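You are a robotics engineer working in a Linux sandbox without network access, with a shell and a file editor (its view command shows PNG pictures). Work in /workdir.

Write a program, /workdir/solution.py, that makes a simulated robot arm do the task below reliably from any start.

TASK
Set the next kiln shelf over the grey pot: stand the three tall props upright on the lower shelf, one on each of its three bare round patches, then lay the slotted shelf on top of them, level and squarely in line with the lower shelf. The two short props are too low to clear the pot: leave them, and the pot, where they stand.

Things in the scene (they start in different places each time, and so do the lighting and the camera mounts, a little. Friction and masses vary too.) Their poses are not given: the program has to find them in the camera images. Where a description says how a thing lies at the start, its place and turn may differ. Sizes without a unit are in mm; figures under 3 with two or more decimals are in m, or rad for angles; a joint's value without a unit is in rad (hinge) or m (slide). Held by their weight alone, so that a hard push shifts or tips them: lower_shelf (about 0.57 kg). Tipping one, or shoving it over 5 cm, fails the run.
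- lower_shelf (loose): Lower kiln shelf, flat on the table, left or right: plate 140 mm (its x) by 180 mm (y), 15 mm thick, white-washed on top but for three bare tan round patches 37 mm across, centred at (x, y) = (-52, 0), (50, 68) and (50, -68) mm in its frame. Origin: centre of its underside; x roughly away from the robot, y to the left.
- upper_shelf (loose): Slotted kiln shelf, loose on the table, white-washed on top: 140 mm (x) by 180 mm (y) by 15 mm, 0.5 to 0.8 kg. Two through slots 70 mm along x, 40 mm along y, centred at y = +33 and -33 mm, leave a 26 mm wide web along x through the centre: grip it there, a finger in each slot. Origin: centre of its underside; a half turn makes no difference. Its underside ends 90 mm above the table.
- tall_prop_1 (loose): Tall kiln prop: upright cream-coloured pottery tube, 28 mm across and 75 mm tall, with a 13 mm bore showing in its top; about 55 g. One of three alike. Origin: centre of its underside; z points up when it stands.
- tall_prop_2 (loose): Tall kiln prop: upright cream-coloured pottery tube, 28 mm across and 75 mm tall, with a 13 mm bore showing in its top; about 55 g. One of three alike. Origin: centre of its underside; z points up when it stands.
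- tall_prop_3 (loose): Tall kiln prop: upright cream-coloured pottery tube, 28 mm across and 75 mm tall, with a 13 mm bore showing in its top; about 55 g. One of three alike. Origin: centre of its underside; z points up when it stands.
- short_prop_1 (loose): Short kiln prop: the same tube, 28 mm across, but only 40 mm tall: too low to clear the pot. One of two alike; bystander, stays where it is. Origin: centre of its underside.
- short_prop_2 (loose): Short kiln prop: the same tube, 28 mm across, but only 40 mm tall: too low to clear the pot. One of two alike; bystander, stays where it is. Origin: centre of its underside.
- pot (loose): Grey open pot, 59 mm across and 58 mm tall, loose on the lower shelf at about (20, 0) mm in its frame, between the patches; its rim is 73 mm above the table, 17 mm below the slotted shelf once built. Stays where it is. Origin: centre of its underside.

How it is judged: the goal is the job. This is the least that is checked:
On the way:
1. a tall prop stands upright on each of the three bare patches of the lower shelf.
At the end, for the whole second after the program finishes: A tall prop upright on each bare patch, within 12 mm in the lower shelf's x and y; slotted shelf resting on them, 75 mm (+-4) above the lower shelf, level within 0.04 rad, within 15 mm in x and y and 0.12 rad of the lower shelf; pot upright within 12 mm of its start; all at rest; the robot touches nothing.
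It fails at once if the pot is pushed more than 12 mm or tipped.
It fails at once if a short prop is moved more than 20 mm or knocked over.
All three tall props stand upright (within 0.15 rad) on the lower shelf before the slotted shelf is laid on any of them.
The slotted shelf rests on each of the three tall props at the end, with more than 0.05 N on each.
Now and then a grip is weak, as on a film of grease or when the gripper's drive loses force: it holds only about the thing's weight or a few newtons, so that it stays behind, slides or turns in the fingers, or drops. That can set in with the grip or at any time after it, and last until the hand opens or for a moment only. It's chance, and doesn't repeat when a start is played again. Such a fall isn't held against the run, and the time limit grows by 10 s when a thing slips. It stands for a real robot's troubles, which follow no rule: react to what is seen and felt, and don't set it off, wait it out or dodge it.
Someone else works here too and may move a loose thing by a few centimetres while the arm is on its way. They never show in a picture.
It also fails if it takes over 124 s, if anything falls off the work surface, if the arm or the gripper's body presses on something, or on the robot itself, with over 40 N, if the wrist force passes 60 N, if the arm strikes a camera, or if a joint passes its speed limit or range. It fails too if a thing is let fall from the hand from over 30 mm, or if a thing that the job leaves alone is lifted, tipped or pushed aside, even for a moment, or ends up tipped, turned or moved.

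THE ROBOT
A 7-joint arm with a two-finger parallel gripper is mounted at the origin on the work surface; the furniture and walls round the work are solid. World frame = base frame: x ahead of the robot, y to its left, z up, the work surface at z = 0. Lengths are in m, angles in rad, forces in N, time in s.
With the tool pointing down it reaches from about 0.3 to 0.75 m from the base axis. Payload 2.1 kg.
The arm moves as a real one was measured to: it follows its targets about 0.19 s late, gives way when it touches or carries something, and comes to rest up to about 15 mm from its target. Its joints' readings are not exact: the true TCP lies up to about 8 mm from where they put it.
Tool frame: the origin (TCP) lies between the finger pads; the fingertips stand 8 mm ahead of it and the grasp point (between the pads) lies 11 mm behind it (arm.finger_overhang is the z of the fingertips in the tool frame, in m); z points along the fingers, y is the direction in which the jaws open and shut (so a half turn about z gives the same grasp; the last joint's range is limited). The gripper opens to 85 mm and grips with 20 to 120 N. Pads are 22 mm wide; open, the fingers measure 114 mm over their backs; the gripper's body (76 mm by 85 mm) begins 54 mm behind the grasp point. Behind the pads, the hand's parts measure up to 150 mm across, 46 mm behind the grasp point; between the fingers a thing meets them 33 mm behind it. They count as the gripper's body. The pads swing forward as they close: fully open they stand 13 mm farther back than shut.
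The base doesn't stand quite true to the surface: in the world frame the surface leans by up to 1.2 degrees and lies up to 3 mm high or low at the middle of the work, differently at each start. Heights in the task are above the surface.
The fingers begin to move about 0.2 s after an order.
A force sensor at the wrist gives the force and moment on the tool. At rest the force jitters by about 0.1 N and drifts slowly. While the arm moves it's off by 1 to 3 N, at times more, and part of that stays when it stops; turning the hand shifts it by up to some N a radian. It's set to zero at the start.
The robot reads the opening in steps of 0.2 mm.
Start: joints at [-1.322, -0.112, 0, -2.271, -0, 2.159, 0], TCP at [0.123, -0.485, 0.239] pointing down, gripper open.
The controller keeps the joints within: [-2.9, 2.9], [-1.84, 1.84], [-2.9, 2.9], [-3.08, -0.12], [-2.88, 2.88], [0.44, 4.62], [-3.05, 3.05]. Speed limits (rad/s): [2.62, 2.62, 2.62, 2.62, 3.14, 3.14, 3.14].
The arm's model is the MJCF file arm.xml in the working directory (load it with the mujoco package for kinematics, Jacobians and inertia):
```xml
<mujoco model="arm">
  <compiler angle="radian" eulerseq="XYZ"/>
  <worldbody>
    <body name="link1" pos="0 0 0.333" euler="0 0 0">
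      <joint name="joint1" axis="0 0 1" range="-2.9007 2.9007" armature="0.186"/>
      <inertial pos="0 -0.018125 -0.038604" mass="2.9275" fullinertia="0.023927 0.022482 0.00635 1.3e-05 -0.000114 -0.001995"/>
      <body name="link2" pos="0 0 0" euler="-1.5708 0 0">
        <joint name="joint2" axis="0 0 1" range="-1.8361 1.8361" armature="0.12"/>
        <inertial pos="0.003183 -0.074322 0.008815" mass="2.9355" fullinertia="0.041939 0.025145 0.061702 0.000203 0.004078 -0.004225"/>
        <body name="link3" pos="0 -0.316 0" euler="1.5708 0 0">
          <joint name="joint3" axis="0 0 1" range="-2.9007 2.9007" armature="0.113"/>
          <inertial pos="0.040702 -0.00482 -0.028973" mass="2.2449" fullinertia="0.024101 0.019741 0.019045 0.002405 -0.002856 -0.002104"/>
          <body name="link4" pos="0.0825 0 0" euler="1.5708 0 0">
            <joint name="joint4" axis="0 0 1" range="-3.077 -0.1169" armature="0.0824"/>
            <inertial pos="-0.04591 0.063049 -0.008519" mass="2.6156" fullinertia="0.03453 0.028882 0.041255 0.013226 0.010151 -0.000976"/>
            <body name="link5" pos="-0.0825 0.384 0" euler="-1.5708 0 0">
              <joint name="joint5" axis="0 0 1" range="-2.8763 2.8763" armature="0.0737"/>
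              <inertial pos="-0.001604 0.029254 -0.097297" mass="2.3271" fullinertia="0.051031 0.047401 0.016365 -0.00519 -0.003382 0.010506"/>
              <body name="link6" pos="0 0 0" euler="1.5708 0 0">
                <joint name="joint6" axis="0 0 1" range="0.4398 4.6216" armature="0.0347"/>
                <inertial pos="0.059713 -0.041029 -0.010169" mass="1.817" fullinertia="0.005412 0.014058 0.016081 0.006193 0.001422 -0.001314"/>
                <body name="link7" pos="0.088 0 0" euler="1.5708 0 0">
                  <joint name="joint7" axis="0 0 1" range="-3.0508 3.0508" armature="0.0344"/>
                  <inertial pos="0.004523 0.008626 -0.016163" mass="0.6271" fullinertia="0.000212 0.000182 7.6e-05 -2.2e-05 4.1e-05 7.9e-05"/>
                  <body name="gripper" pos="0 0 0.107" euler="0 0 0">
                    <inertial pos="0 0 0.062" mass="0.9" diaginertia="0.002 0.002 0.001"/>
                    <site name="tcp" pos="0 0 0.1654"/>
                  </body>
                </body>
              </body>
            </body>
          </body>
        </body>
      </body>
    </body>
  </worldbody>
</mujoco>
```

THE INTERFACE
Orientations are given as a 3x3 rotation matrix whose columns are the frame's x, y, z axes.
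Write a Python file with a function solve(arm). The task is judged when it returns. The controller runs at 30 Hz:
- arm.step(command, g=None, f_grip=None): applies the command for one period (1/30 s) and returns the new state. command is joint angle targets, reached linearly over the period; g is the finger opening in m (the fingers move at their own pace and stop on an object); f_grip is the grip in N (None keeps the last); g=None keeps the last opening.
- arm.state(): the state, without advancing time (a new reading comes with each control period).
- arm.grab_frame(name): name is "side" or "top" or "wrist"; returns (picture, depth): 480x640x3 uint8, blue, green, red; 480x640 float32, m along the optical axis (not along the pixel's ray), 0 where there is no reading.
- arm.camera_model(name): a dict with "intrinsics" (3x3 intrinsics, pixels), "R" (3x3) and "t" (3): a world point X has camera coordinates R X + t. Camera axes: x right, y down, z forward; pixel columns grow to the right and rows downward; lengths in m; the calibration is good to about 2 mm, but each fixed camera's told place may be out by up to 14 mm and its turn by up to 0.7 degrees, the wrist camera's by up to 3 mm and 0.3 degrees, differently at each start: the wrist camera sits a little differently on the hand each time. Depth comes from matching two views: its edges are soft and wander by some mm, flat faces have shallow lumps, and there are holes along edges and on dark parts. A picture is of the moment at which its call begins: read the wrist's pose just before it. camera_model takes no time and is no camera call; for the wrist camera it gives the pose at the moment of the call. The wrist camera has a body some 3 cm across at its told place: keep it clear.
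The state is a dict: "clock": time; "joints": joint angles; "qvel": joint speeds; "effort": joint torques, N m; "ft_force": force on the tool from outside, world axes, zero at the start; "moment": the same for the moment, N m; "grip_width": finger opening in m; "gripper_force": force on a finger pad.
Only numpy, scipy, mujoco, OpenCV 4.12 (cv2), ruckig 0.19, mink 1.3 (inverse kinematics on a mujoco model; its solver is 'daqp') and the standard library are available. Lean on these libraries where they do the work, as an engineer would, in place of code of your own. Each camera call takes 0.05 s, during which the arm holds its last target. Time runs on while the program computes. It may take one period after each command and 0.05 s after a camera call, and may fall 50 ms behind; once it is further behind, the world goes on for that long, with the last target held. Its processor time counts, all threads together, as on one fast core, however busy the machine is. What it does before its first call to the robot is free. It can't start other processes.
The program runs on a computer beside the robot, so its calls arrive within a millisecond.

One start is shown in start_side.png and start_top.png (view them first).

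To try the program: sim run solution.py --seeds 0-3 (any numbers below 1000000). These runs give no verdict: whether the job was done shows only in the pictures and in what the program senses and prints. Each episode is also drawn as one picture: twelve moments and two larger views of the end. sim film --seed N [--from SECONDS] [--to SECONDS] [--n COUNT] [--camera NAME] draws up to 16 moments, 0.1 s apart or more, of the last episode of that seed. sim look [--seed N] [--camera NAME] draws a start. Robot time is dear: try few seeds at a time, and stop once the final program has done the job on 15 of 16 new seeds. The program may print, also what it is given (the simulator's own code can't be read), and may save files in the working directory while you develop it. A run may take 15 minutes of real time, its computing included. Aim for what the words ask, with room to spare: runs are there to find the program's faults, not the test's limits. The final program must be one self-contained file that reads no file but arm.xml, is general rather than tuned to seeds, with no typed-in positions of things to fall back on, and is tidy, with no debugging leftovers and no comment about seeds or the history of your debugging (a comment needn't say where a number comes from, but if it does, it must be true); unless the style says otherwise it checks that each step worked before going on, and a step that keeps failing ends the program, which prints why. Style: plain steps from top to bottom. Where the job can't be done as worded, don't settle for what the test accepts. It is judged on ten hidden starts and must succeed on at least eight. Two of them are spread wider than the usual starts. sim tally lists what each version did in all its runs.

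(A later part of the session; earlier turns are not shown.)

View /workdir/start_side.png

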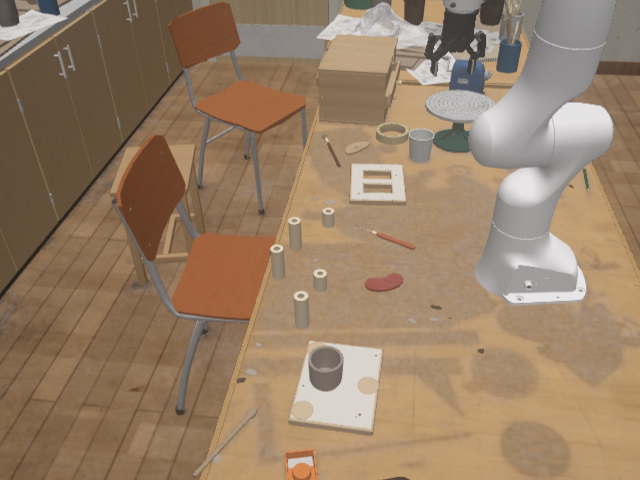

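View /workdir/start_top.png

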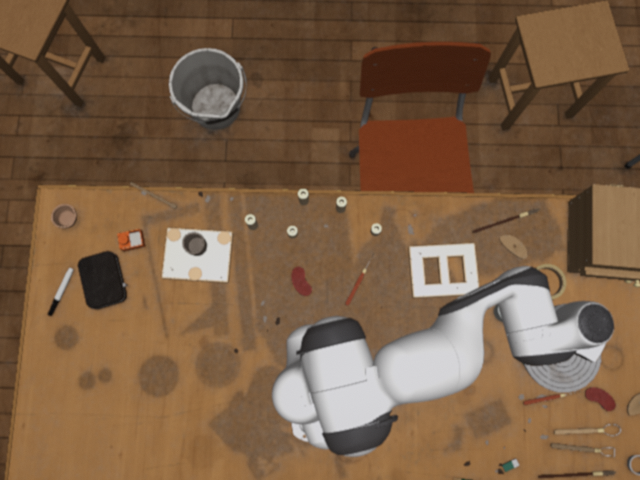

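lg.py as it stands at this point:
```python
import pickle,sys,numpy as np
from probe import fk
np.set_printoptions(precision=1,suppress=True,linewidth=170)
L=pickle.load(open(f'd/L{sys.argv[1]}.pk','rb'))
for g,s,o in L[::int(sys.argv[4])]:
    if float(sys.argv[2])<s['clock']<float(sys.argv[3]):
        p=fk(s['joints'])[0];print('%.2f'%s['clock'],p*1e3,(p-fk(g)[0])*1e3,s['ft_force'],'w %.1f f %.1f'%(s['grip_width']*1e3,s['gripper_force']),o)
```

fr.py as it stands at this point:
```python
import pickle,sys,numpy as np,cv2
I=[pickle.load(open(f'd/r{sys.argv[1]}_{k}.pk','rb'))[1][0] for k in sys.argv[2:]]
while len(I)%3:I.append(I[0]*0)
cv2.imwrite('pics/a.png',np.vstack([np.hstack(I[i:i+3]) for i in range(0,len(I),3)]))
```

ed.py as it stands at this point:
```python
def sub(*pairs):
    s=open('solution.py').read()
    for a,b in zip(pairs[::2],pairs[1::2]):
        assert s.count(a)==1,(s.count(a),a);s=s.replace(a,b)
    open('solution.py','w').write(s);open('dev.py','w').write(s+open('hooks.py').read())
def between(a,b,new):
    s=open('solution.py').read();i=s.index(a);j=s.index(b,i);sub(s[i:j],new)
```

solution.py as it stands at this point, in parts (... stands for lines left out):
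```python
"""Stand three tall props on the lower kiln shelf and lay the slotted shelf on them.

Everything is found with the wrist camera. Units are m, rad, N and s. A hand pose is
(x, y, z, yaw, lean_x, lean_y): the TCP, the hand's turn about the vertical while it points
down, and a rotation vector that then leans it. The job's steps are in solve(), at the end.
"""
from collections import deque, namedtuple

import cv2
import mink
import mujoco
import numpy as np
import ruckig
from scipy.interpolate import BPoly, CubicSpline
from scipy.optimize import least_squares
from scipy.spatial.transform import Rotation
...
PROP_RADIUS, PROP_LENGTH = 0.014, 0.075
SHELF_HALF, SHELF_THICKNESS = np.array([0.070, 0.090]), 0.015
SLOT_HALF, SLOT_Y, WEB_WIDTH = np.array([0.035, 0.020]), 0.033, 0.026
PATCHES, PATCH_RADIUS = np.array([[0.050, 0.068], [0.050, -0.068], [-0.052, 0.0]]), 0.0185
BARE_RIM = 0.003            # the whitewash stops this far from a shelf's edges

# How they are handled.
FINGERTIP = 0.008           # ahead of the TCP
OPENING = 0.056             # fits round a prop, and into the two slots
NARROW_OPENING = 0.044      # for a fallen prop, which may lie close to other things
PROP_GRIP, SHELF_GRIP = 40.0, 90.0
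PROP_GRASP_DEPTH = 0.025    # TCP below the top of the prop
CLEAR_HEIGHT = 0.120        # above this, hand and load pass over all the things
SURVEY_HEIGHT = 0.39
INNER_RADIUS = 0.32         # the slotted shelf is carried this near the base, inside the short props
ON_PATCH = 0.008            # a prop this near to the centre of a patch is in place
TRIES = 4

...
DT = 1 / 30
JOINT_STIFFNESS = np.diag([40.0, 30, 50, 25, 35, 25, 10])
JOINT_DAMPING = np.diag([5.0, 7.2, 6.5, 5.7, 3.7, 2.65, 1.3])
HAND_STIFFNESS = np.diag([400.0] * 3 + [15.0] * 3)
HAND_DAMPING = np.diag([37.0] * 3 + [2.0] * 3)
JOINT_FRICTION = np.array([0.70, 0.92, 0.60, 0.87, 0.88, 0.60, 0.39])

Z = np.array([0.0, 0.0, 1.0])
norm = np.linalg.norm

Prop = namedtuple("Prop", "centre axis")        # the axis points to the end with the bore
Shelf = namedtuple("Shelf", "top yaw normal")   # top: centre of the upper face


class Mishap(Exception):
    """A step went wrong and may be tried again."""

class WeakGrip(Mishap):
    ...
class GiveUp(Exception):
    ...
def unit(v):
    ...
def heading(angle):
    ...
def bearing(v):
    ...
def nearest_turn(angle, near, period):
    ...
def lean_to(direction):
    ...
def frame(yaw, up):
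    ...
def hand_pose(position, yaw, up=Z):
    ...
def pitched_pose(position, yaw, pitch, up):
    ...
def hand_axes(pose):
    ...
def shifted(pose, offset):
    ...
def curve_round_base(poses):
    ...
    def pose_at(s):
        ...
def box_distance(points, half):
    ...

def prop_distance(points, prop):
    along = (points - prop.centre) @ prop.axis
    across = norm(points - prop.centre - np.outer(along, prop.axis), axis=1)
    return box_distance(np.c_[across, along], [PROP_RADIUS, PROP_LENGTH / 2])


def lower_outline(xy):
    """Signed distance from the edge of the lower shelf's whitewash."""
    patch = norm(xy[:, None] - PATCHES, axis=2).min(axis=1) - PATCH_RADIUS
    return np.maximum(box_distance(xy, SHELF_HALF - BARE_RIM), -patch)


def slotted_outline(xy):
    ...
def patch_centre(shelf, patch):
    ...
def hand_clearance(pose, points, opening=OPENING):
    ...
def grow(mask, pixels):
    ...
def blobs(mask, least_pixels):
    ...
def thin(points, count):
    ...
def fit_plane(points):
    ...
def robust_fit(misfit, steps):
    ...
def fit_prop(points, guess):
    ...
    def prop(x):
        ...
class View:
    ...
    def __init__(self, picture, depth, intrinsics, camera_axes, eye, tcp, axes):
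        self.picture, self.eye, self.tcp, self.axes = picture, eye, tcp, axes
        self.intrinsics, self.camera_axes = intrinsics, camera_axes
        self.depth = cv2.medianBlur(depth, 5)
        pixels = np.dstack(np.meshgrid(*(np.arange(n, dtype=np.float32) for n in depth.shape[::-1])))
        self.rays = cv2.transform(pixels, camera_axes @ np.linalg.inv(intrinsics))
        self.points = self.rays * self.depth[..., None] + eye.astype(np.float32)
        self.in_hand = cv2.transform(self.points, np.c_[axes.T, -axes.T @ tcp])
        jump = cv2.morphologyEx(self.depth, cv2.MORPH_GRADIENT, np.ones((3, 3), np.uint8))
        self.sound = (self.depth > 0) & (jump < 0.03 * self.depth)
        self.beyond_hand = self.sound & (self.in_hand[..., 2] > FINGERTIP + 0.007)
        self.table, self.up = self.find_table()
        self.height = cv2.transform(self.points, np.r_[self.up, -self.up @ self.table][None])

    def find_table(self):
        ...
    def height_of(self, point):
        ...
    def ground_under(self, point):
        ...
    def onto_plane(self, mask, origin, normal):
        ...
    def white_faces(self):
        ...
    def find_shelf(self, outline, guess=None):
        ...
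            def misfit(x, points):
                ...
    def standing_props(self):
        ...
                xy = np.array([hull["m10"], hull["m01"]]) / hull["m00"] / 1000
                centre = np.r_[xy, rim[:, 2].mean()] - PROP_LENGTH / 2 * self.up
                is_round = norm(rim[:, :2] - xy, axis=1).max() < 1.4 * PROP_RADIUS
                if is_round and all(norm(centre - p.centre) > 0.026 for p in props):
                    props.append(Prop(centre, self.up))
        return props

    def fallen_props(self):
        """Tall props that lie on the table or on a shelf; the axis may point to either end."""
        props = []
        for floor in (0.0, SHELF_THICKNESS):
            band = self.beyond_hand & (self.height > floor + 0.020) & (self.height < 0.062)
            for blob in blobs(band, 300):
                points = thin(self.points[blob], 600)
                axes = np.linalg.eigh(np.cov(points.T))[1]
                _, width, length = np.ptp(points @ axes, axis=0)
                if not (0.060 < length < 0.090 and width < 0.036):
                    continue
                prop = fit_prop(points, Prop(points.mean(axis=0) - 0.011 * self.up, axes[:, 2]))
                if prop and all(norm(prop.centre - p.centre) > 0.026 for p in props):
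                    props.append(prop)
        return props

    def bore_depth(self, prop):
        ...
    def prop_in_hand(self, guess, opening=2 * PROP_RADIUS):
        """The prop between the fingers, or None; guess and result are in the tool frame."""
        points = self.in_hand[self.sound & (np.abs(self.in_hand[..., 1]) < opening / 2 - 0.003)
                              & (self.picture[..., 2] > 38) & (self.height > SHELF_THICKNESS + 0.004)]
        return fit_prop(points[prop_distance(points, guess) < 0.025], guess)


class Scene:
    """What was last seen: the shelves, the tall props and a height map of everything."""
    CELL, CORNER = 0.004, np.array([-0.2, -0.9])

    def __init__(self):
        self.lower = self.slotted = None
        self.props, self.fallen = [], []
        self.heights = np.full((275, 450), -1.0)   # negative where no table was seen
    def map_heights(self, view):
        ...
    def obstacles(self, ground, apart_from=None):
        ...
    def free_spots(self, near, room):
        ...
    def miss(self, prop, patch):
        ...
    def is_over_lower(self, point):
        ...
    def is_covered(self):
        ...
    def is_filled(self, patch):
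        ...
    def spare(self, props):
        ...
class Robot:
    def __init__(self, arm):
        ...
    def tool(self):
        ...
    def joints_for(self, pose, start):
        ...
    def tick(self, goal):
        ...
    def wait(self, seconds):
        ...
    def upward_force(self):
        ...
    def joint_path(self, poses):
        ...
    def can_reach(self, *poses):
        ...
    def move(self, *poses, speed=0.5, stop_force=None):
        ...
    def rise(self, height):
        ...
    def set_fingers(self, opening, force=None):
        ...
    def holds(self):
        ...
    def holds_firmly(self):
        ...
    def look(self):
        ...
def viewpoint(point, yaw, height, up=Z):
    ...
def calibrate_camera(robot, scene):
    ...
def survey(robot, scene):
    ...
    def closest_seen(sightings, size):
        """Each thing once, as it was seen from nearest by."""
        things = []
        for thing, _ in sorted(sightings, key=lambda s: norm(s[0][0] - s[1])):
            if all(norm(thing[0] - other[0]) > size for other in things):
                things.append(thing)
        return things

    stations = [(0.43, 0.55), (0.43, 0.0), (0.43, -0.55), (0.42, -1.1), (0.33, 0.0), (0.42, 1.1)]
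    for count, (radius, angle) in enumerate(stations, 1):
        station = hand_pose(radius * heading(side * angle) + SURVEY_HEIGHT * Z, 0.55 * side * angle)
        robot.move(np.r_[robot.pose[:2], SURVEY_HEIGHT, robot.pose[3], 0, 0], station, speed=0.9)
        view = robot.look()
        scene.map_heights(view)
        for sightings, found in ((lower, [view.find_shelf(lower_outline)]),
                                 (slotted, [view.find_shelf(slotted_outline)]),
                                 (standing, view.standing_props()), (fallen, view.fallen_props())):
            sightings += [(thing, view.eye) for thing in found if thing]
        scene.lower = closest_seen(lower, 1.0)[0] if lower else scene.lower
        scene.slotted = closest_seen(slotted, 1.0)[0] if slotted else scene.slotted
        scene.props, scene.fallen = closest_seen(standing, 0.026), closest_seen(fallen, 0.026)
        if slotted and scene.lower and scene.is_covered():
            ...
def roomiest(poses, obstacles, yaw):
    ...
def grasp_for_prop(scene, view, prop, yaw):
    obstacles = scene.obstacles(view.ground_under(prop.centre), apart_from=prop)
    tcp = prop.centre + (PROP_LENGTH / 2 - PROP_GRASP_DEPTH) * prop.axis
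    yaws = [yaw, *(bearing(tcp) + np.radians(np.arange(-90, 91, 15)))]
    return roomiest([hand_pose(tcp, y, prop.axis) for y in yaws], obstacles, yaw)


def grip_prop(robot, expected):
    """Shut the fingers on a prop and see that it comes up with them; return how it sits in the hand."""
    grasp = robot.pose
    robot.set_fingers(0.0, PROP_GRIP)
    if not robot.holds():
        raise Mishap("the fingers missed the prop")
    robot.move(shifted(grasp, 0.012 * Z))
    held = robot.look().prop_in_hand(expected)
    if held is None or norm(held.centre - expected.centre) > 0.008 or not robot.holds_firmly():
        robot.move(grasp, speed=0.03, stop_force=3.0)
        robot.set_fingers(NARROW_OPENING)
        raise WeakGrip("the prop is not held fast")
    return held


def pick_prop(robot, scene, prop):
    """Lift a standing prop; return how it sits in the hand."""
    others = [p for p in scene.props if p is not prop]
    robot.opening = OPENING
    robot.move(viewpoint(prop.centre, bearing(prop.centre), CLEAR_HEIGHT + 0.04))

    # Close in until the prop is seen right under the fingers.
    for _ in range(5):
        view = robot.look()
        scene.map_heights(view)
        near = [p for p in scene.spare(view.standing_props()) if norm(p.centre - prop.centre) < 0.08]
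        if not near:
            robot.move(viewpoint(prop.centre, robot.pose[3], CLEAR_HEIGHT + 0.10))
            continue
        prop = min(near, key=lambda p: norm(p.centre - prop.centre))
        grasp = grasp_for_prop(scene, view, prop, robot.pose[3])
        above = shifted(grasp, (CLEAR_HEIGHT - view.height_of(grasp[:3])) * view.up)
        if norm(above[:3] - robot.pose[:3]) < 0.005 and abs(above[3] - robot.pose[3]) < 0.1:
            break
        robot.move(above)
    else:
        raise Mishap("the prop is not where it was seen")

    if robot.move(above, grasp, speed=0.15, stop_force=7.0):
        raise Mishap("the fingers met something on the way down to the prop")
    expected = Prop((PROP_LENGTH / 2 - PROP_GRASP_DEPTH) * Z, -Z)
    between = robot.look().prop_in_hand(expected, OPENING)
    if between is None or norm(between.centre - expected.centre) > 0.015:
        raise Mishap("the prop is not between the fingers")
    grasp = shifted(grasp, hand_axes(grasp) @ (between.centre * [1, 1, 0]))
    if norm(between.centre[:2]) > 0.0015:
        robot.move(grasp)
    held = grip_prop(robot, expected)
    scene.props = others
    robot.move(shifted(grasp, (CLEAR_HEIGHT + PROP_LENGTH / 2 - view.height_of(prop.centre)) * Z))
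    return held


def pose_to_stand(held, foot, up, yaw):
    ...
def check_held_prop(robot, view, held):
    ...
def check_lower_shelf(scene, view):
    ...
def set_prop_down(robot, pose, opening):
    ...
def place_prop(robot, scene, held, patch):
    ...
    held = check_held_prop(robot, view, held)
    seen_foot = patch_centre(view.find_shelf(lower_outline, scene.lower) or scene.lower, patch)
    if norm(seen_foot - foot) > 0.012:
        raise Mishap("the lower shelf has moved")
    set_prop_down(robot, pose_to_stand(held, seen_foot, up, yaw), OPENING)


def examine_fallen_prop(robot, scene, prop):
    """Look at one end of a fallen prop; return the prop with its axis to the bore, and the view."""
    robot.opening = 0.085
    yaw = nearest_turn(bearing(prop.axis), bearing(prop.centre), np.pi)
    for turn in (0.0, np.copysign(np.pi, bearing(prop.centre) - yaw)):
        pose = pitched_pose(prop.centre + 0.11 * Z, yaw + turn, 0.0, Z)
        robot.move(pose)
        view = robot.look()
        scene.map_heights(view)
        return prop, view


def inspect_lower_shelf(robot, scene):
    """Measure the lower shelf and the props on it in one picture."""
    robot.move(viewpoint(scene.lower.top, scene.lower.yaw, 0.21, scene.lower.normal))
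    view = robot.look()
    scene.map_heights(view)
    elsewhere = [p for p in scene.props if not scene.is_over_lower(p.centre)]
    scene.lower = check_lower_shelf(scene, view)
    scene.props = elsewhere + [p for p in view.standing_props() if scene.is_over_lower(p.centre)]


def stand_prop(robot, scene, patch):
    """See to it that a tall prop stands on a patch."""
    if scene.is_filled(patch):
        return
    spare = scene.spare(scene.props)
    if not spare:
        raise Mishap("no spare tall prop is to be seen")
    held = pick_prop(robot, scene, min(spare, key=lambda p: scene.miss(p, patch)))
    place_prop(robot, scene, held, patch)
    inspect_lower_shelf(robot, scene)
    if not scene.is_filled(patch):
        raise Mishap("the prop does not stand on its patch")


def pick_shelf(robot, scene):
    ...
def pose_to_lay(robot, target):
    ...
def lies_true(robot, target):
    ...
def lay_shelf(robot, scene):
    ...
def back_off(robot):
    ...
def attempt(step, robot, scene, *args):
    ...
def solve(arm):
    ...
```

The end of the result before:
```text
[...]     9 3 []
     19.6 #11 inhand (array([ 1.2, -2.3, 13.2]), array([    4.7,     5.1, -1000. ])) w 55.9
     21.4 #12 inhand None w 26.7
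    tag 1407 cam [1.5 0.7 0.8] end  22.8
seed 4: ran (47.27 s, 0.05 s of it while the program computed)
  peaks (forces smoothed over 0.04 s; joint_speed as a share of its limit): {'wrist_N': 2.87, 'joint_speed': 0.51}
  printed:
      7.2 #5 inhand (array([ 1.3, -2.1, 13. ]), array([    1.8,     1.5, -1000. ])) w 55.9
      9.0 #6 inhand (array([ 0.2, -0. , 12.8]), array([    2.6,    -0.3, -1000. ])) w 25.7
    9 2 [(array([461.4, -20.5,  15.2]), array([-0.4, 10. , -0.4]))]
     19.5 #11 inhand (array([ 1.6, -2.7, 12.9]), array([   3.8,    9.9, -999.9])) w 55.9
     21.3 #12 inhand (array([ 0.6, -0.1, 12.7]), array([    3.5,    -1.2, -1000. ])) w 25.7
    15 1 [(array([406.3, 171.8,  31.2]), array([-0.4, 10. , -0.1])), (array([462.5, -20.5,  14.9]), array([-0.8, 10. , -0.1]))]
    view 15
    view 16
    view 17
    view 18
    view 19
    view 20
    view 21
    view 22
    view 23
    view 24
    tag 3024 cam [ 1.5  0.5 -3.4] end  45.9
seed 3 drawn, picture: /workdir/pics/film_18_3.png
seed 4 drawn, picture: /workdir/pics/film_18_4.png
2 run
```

```bash
cd /workdir; python3 lg.py 1407 20 23 3; python3 fr.py 3024 8 13 15 16 17 18 19 20 21 22 23 24; python3 - <<'E'
from solution import *
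import pickle
np.set_printoptions(precision=1,suppress=True)
for k in range(7,25):
    v=View(*pickle.load(open(f'd/r3024_{k}.pk','rb'))[1])
    for p in v.fallen_props():
        p=Prop(p.centre,p.axis*np.sign(p.axis@(v.eye-p.centre)))
        try:b=v.bore_depth(p)*1e3
        except Mishap:b=None
        print(k,p.centre*1e3,p.axis*10,'cos %.2f'%(unit(v.eye-p.centre-.0375*p.axis)@p.axis),'d %.2f'%norm(v.eye-p.centre),b)
E
```

View /workdir/pics/a.png

```text
20.03 [412.8 102.1  49.8] [ 0.2 -0.5  0.1] [-0.9  0.1  0.1] w 55.9 f 0.0 0.056
20.13 [412.8 102.1  49.8] [ 0.2 -0.5  0.1] [-0.9  0.  -0.1] w 55.9 f 0.0 0.0
20.23 [412.8 102.1  49.8] [ 0.2 -0.5  0.1] [-0.8  0.2  0.2] w 55.9 f 0.0 0.0
20.33 [412.8 102.1  49.8] [ 0.2 -0.5  0.1] [-1.   0.1 -0.1] w 52.4 f 0.0 0.0
20.43 [412.8 102.1  49.8] [ 0.2 -0.5  0.1] [-1.   0.   0.1] w 37.8 f 0.0 0.0
20.53 [413.  102.2  50. ] [ 0.4 -0.4  0.3] [-0.9  0.2  0. ] w 25.7 f 39.3 0.0
20.63 [413.  102.2  50. ] [ 0.4 -0.4  0.3] [-0.9  0.  -0.3] w 25.7 f 39.3 0.0
20.73 [413.  102.2  50. ] [ 0.5 -0.4  0.3] [-1.1 -0.  -0.2] w 25.7 f 39.3 0.0
20.83 [413.  102.2  50. ] [ 0.4 -0.4  0.3] [-0.9 -0.1 -0.6] w 26.5 f 4.6 0.0
20.93 [412.6 102.3  51. ] [ 0.1 -0.3 -0.3] [-0.4 -0.2 -0.5] w 26.7 f 2.8 0.0
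21.03 [412.3 102.7  54.8] [-0.3  0.  -1.3] [-0.9  0.3 -0.5] w 26.7 f 2.5 0.0
21.13 [412.2 102.8  58.8] [-0.3  0.2 -1.7] [-0.5  0.3  0.2] w 26.7 f 2.2 0.0
21.23 [412.4 102.8  60.4] [-0.1  0.2 -1.2] [-0.7  0.2 -0.5] w 26.7 f 2.1 0.0
21.33 [412.8 102.9  61.1] [ 0.3  0.3 -0.5] [-1.  -0.1 -0.7] w 26.7 f 2.8 0.0
21.48 [413.  103.   61.4] [ 0.4  0.3 -0.2] [-0.6 -0.2 -0.6] w 26.7 f 2.8 0.0
21.58 [413.  103.   61.4] [ 0.4  0.4 -0.2] [-0.6 -0.   0. ] w 26.7 f 2.8 0.0
21.68 [412.5 102.9  60.3] [-0.1  0.2  0.1] [-0.8 -0.1  0.7] w 26.7 f 3.0 0.0
21.78 [412.4 102.9  58. ] [-0.2  0.3  0.8] [-0.7 -0.1  0.2] w 26.7 f 3.2 0.0
21.88 [412.6 103.1  55.4] [0.  0.4 1.2] [-0.4  0.1  0.4] w 26.7 f 3.5 0.0
21.98 [412.6 103.2  52.3] [0.  0.6 1.1] [-0.9 -0.4  0. ] w 26.7 f 3.0 0.0
22.08 [412.4 103.2  50.3] [-0.2  0.6  0.6] [-0.8 -0.3 -0.2] w 26.7 f 2.8 0.0
22.18 [412.1 103.1  49.8] [-0.4  0.5  0.2] [-0.8 -0.1  0.2] w 26.7 f 2.8 0.0
22.28 [412.1 103.1  49.9] [-0.4  0.5  0.2] [-0.9  0.1  0.1] w 26.7 f 2.8 0.044
22.38 [412.1 103.1  49.8] [-0.4  0.5  0.2] [-1.  0.  0.] w 26.7 f 2.8 0.044
22.48 [412.1 103.1  49.8] [-0.4  0.5  0.2] [-1.  -0.1  0.1] w 30.2 f 0.0 0.044
22.58 [412.1 103.1  49.8] [-0.4  0.5  0.2] [-0.6 -0.1  0. ] w 43.5 f 0.0 0.044
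22.68 [412.1 103.1  49.8] [-0.4  0.5  0.2] [-0.9 -0.   0. ] w 44.0 f 0.0 0.044
8 [461.4 -20.5  15.2] [  0.4 -10.    0.4] cos -0.06 d 0.52 None
9 [461.2 -11.5  14.5] [  0.5 -10.    0.3] cos 0.05 d 0.29 None
13 [406.3 171.8  31.2] [-0.4 10.  -0.1] cos -0.03 d 0.51 None
13 [466.5 -21.6  20.8] [-0.4 10.  -0.3] cos 0.31 d 0.57 3.481532231489892
14 [462.5 -20.5  14.9] [-0.8 10.  -0.1] cos -0.05 d 0.52 None
17 [470.4  -8.2  20. ] [-0.8 10.  -0.1] cos 0.60 d 0.35 6.602339903018784
18 [398.4 181.2  31.5] [-1.2  9.9 -0.2] cos 0.32 d 0.26 -0.6707371668363826
19 [400.  168.   27.9] [ 1.1 -9.9  0.2] cos 0.44 d 0.27 1.1751327903514186
19 [462.6 -12.4  16.3] [-0.6 10.  -0.2] cos -0.02 d 0.25 -0.598396889802913
20 [467.5  -8.1  16.8] [-0.8 10.  -0.2] cos 0.51 d 0.20 6.5852354582518755
20 [ 411.6 -658.3   56.8] [10.  -0.2 -0.1] cos -0.03 d 0.79 None
21 [462.  -11.1  15.3] [-0.7 10.  -0.2] cos 0.06 d 0.24 None
22 [453.8  -8.4  12. ] [  0.9 -10.    0.2] cos 0.13 d 0.25 None
23 [462.4 -10.5  17.3] [-0.6 10.  -0.2] cos 0.30 d 0.27 5.359409266319282
24 [462.1 -11.3  12.5] [  0.7 -10.    0.2] cos 0.47 d 0.29 6.863478652062688
```

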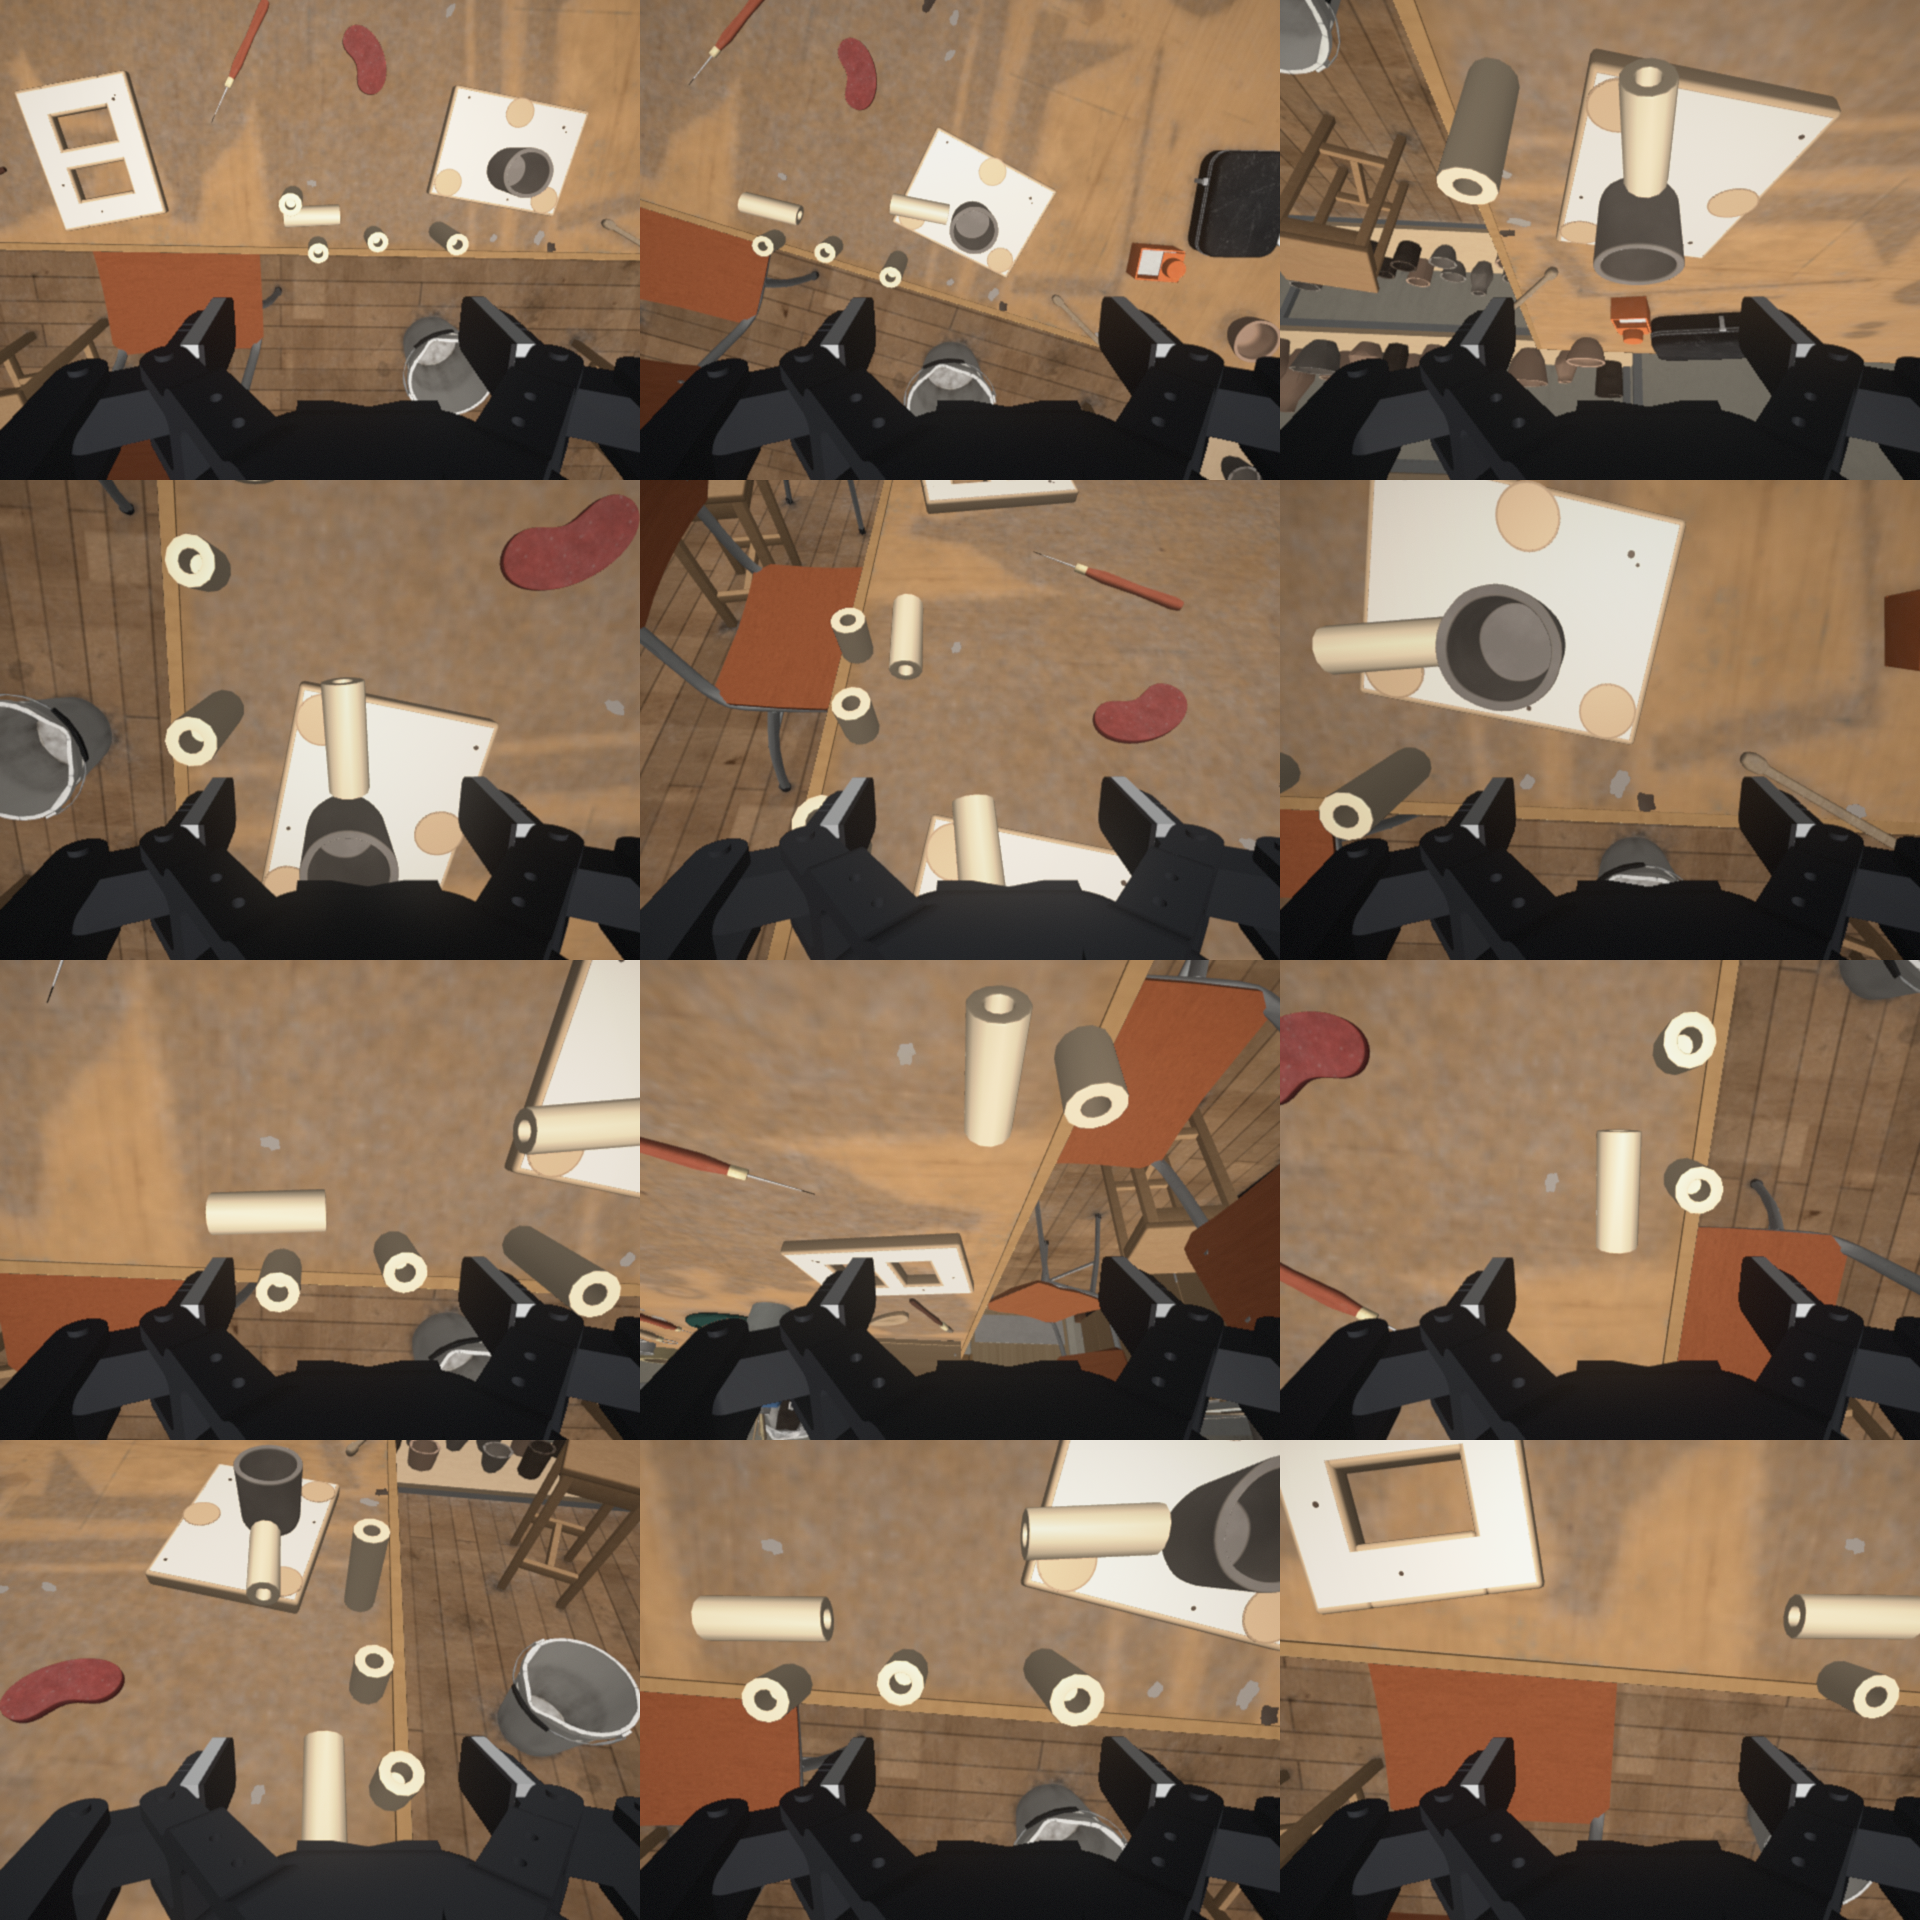

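```bash
cd /workdir; grep -c bore_depth solution.py; cp solution.py bak1.py; python3 - <<'E'
from ed import *
sub('''Prop = namedtuple("Prop", "centre axis")        # the axis points to the end with the bore''','''Prop = namedtuple("Prop", "centre axis")        # the axis points to the end that is to be on top''',
'''def lower_outline(xy):''','''def in_tool_frame(prop, pose):
    return Prop((prop.centre - pose[:3]) @ hand_axes(pose), prop.axis @ hand_axes(pose))


def lower_outline(xy):''',
"PROP_GRASP_DEPTH = 0.025    # TCP below the top of the prop","PROP_GRASP_DEPTHS = 0.025, 0.008   # TCP below the top of the prop: as a rule, and where room is short")
between("    def fallen_props(","\nclass Scene",'''    def facing_up(self):
        """Mask of the surfaces that face upwards and are not dark like the fingers."""
        normal = np.cross(*(cv2.Sobel(self.points, -1, *way, ksize=5) for way in ((1, 0), (0, 1))))
        return self.sound & self.light & (np.abs(normal[..., 2]) > 0.55 * norm(normal, axis=2))

    def fallen_props(self):
        """Tall props that lie on the table or on a shelf; the axis may point to either end."""
        props = []
        low_tops = self.facing_up() & (self.height < 0.066)
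        for floor in (0.0, SHELF_THICKNESS):
            for blob in blobs(low_tops & (self.height > floor + 0.020), 300):
                points = thin(self.points[blob], 600)
                axes = np.linalg.eigh(np.cov(points.T))[1]
                _, width, length = np.ptp(points @ axes, axis=0)
                if not (0.055 < length < 0.090 and 0.014 < width < 0.036):
                    continue
                prop = fit_prop(points, Prop(points.mean(axis=0) - 0.012 * self.up, axes[:, 2]))
                if prop and all(norm(prop.centre - p.centre) > 0.026 for p in props):
                    props.append(prop)
        return props

    def fallen_prop_near(self, guess):
        """A fallen prop measured anew, though it may be partly hidden, or None."""
        points = self.points[self.facing_up() & (self.height > self.height_of(guess.centre) + 0.003)]
        return fit_prop(points[prop_distance(points, guess) < 0.015], guess)

    def prop_in_hand(self, guess, opening=2 * PROP_RADIUS):
        """The prop between the fingers, or None; guess and result are in the tool frame.

        It may have slid along its length, or turned between the pads."""
        points = self.in_hand[self.sound & self.light & (np.abs(self.in_hand[..., 1]) < opening / 2 - 0.003)
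                              & (self.height > SHELF_THICKNESS + 0.004)]
        points = thin(points[norm(points, axis=1) < PROP_LENGTH + 0.01], 800)
        turns = Rotation.from_rotvec(np.outer(sorted(np.arange(-6, 7) * 0.2, key=abs), [0, 1, 0]))
        guesses = [Prop(turn @ (guess.centre - slide * guess.axis), turn @ guess.axis)
                   for turn in turns.as_matrix() for slide in np.arange(0, 0.035, 0.005)]
        guess = max(guesses, key=lambda g: np.sum(np.abs(prop_distance(points, g)) < 0.003))
        return fit_prop(points[prop_distance(points, guess) < 0.02], guess)

''')
sub('''        self.table, self.up = self.find_table()''','''        self.light = picture[..., 2] > 38
        self.table, self.up = self.find_table()''',
'''        if slotted and scene.lower and scene.is_covered():''','''        del scene.fallen[max(0, len(PATCHES) - len(scene.props)):]
        if slotted and scene.lower and scene.is_covered():''')
between("    tcp = prop.centre + (PROP","def grip_prop",'''    yaws = [yaw, *(bearing(prop.centre) + np.radians(np.arange(-90, 91, 15)))]
    for depth in PROP_GRASP_DEPTHS:
        tcp = prop.centre + (PROP_LENGTH / 2 - depth) * prop.axis
        grasp = roomiest([hand_pose(tcp, y, prop.axis) for y in yaws], obstacles, yaw)
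        if hand_clearance(grasp, obstacles) > 0.003:
            return grasp
    raise Mishap("there is no room for the fingers round the prop")


''')
sub("    expected = Prop((PROP_LENGTH / 2 - PROP_GRASP_DEPTH) * Z, -Z)\n","    expected = in_tool_frame(prop, grasp)\n")
between("def examine_fallen_prop","def inspect_lower",'''def grasp_for_fallen_prop(robot, scene, view, prop):
    """A grasp that leans towards one end, and the prop with its axis to that end.

    Where there is no room to lean, the grasp is from straight above."""
    obstacles = scene.obstacles(view.ground_under(prop.centre), apart_from=prop)
    choices = []
    for axis, flip, lean, along in product((prop.axis, -prop.axis), (1, -1), (0.78, 0.6, 0), (0.005, 0.02)):
        yaw = nearest_turn(bearing(-flip * axis), bearing(prop.centre), 2 * np.pi)
        grasp = pitched_pose(prop.centre + along * axis + 0.003 * Z, yaw, flip * lean, view.up)
        room = hand_clearance(grasp, obstacles, NARROW_OPENING)
        merit = min(room, 0.008) + 0.006 * (lean + axis[2]) - 0.0005 * abs(yaw - bearing(prop.centre))
        if room > 0:
            choices.append((merit, grasp, Prop(prop.centre, axis)))
    for _, grasp, prop in sorted(choices, key=lambda choice: -choice[0]):
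        if robot.can_reach(grasp, shifted(grasp, 0.15 * Z)):
            return grasp, prop
    raise Mishap("the fallen prop lies where the hand cannot take it")


def pick_fallen_prop(robot, scene, prop):
    """Lift a prop that lies on its side; return how it sits in the hand, and the last view."""
    robot.opening = NARROW_OPENING
    robot.move(viewpoint(prop.centre, bearing(prop.centre), CLEAR_HEIGHT + 0.06))
    view = robot.look()
    scene.map_heights(view)
    near = [p for p in view.fallen_props() if norm(p.centre - prop.centre) < 0.06]
    if not near:
        raise Mishap("the fallen prop is not where it was seen")
    grasp, prop = grasp_for_fallen_prop(robot, scene, view, near[0])

    robot.move(shifted(grasp, (CLEAR_HEIGHT - view.height_of(prop.centre)) * Z))
    for height in (0.035, 0.0):
        seen = robot.look().fallen_prop_near(prop)
        if seen is None:
            raise Mishap("the fallen prop has rolled away")
        grasp, prop = shifted(grasp, seen.centre - prop.centre), seen
        if robot.move(shifted(grasp, 0.035 * Z), shifted(grasp, height * Z), speed=0.12, stop_force=7.0):
            raise Mishap("the fingers met something on the way down to the fallen prop")
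    held = grip_prop(robot, in_tool_frame(prop, grasp))
    robot.rise(CLEAR_HEIGHT + 0.04)
    return held, view


def raise_fallen_prop(robot, scene):
    """Stand a fallen prop up on a free spot of the table.

    One that could only be taken from above is laid there instead, to be stood up next."""
    held, view = pick_fallen_prop(robot, scene, scene.fallen[0])
    can_stand = -held.axis[2] > 0.45

    def pose_on(spot, up, yaw):
        if can_stand:
            return pose_to_stand(held, spot, up, yaw)
        pose = pitched_pose(spot + PROP_RADIUS * up, yaw, np.arctan(held.axis[2] / held.axis[0]), up)
        return shifted(pose, -hand_axes(pose) @ held.centre)

    def places():
        for spot in scene.free_spots(robot.pose[:3], 0.04 if can_stand else 0.055)[:40]:
            spot = view.ground_under(spot)
            obstacles = scene.obstacles(spot)
            yaws = bearing(spot) + np.radians(np.arange(-120, 121, 30))
            for yaw in sorted(yaws, key=lambda y: abs(y - robot.pose[3])):
                pose = pose_on(spot, view.up, yaw)
                if hand_clearance(pose, obstacles) > 0.02 and robot.can_reach(pose, shifted(pose, 0.11 * Z)):
                    yield spot, pose
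        raise Mishap("there is no free spot for the fallen prop")

    spot, pose = next(places())
    robot.move(shifted(pose, 0.11 * Z), speed=0.3)
    if robot.move(shifted(pose, 0.02 * Z), speed=0.15, stop_force=7.0):
        raise Mishap("the prop slipped or met something on the way down")
    view = robot.look()
    held = check_held_prop(robot, view, held)
    pose = pose_on(view.ground_under(spot), view.up, pose[3])
    set_prop_down(robot, pose, OPENING)
    robot.rise(CLEAR_HEIGHT + 0.02)
    del scene.fallen[0]
    prop = Prop(pose[:3] + hand_axes(pose) @ held.centre, hand_axes(pose) @ held.axis)
    (scene.props if can_stand else scene.fallen).insert(0, prop)


''')
sub("from collections import deque, namedtuple\n","from collections import deque, namedtuple\nfrom itertools import product\n",
'''    spare = scene.spare(scene.props)
''','''    for _ in range(2 * len(scene.fallen)):
        if scene.fallen:
            raise_fallen_prop(robot, scene)
    spare = scene.spare(scene.props)
''')
from solution import *
import pickle,time
np.set_printoptions(precision=1,suppress=True)
def V(t,k):return View(*pickle.load(open(f'd/r{t}_{k}.pk','rb'))[1])
for k in range(0,25):
    v=V(3024,k);t=time.time();f=v.fallen_props();t=time.time()-t
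    n=[v.fallen_prop_near(Prop(np.array(c),np.array([-.1,.995,0]))) for c in ([.402,.178,.03],[.462,-.011,.015])]
    print(k,'%.3f'%t,[p.centre*1e3 for p in f],'|',[p and p.centre*1e3 for p in n])
for k in (5,6,11,12):
    t=time.time();r=V(1407,k).prop_in_hand(Prop(.0125*Z,-Z),.056 if k%2 else .028);print(r.centre*1e3,r.axis*1e3,time.time()-t)
# tolerance to a moved shelf
rng=np.random.default_rng(0)
for t,k,o in [(1307,8,lower_outline),(1307,15,lower_outline),(1307,22,lower_outline),(1307,24,lower_outline),(8938,8,lower_outline),(8938,15,lower_outline),(8938,22,lower_outline),(8938,25,slotted_outline),(8938,26,slotted_outline)]:
    g=[s for s in (V(t,i).find_shelf(o) for i in (1,3)) if s][0];v=V(t,k);s=v.find_shelf(o,g);r=''
    for a in np.arange(12)*.52:
        q=v.find_shelf(o,Shelf(s.top+.04*heading(a),s.yaw+rng.uniform(-.2,.2),s.normal));r+='-' if q is None else 'o' if norm(q.top-s.top)<.002 else 'X'
    print(t,k,r)
E
```

```text
1
0 0.019 [] | [None, None]
1 0.013 [] | [None, None]
2 0.010 [] | [None, None]
3 0.015 [] | [None, None]
4 0.012 [] | [None, None]
5 0.013 [] | [None, None]
6 0.012 [] | [None, None]
7 0.026 [array([464.9, -19.4,  20.7])] | [None, array([464.9, -20.1,  20.7])]
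8 0.020 [array([461.6, -19.6,  15.2])] | [None, array([461.6, -19.6,  15.2])]
9 0.022 [array([461.2, -11. ,  14.5])] | [None, array([461.3, -11.6,  14.5])]
10 0.012 [] | [None, array([461.9, -15.8,  15.3])]
11 0.016 [] | [None, array([460.7,  -5.7,  15.5])]
12 0.011 [] | [None, None]
13 0.044 [array([466.2, -18.8,  20.7]), array([406.1, 172.9,  31.3])] | [array([406.1, 173.1,  31.3]), array([466.2, -20.3,  20.8])]
14 0.039 [array([403.2, 170.3,  25.3]), array([463.1, -27.7,  15.1])] | [array([403.2, 170. ,  25.4]), array([462.4, -18.8,  15. ])]
15 0.037 [array([391.5, 178.5,  27.7])] | [array([391.5, 178.3,  27.7]), None]
16 0.033 [array([398.6, 181.7,  30.3])] | [array([398.6, 181.7,  30.3]), None]
17 0.025 [array([470. ,  -4.4,  20. ])] | [array([408. , 155.4,  32.3]), array([470.3,  -8.8,  20. ])]
18 0.032 [array([398.3, 181.2,  31.6])] | [array([398.4, 180.9,  31.6]), None]
19 0.037 [array([399.4, 173.1,  27.9]), array([462.6, -12.7,  16.3])] | [array([398.5, 180.2,  27.7]), array([462.6, -12.7,  16.3])]
20 0.021 [array([467.4,  -6.4,  16.8])] | [None, array([467.6,  -8.8,  16.8])]
21 0.021 [array([461.9,  -8.9,  15.2])] | [None, array([462.1, -12.1,  15.3])]
22 0.044 [array([389.4, 178.2,  24.5]), array([453.8,  -8.5,  12. ])] | [array([389.4, 177.6,  24.5]), array([453.4,  -2.8,  11.9])]
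23 0.040 [array([398.4, 181.6,  28.6]), array([462.3,  -9.1,  17.2])] | [array([398.3, 182.8,  28.6]), array([462.3, -10.2,  17.3])]
24 0.020 [array([462.3, -13.3,  12.6])] | [None, array([462.2, -10.9,  12.6])]
[ 1.  -2.3 13.1] [   7.6    7.5 -999.9] 0.0403597354888916
[-0.2 -0.1 13.1] [    1.8     4.  -1000. ] 0.04268503189086914
[ 1.2 -2.3 13.2] [    7.2     6.  -1000. ] 0.046231746673583984
[-0.4 -0.  24.5] [   9.4    3.8 -999.9] 0.04641389846801758
1307 8 oooooooooooo
1307 15 oooooooooooo
1307 22 oooooooooooo
1307 24 oooooooooooo
8938 8 oooooooooooo
8938 15 oooooooooooo
8938 22 oooooooooooo
8938 25 oo-oo-oo-oo-
8938 26 ---ooooo----
```

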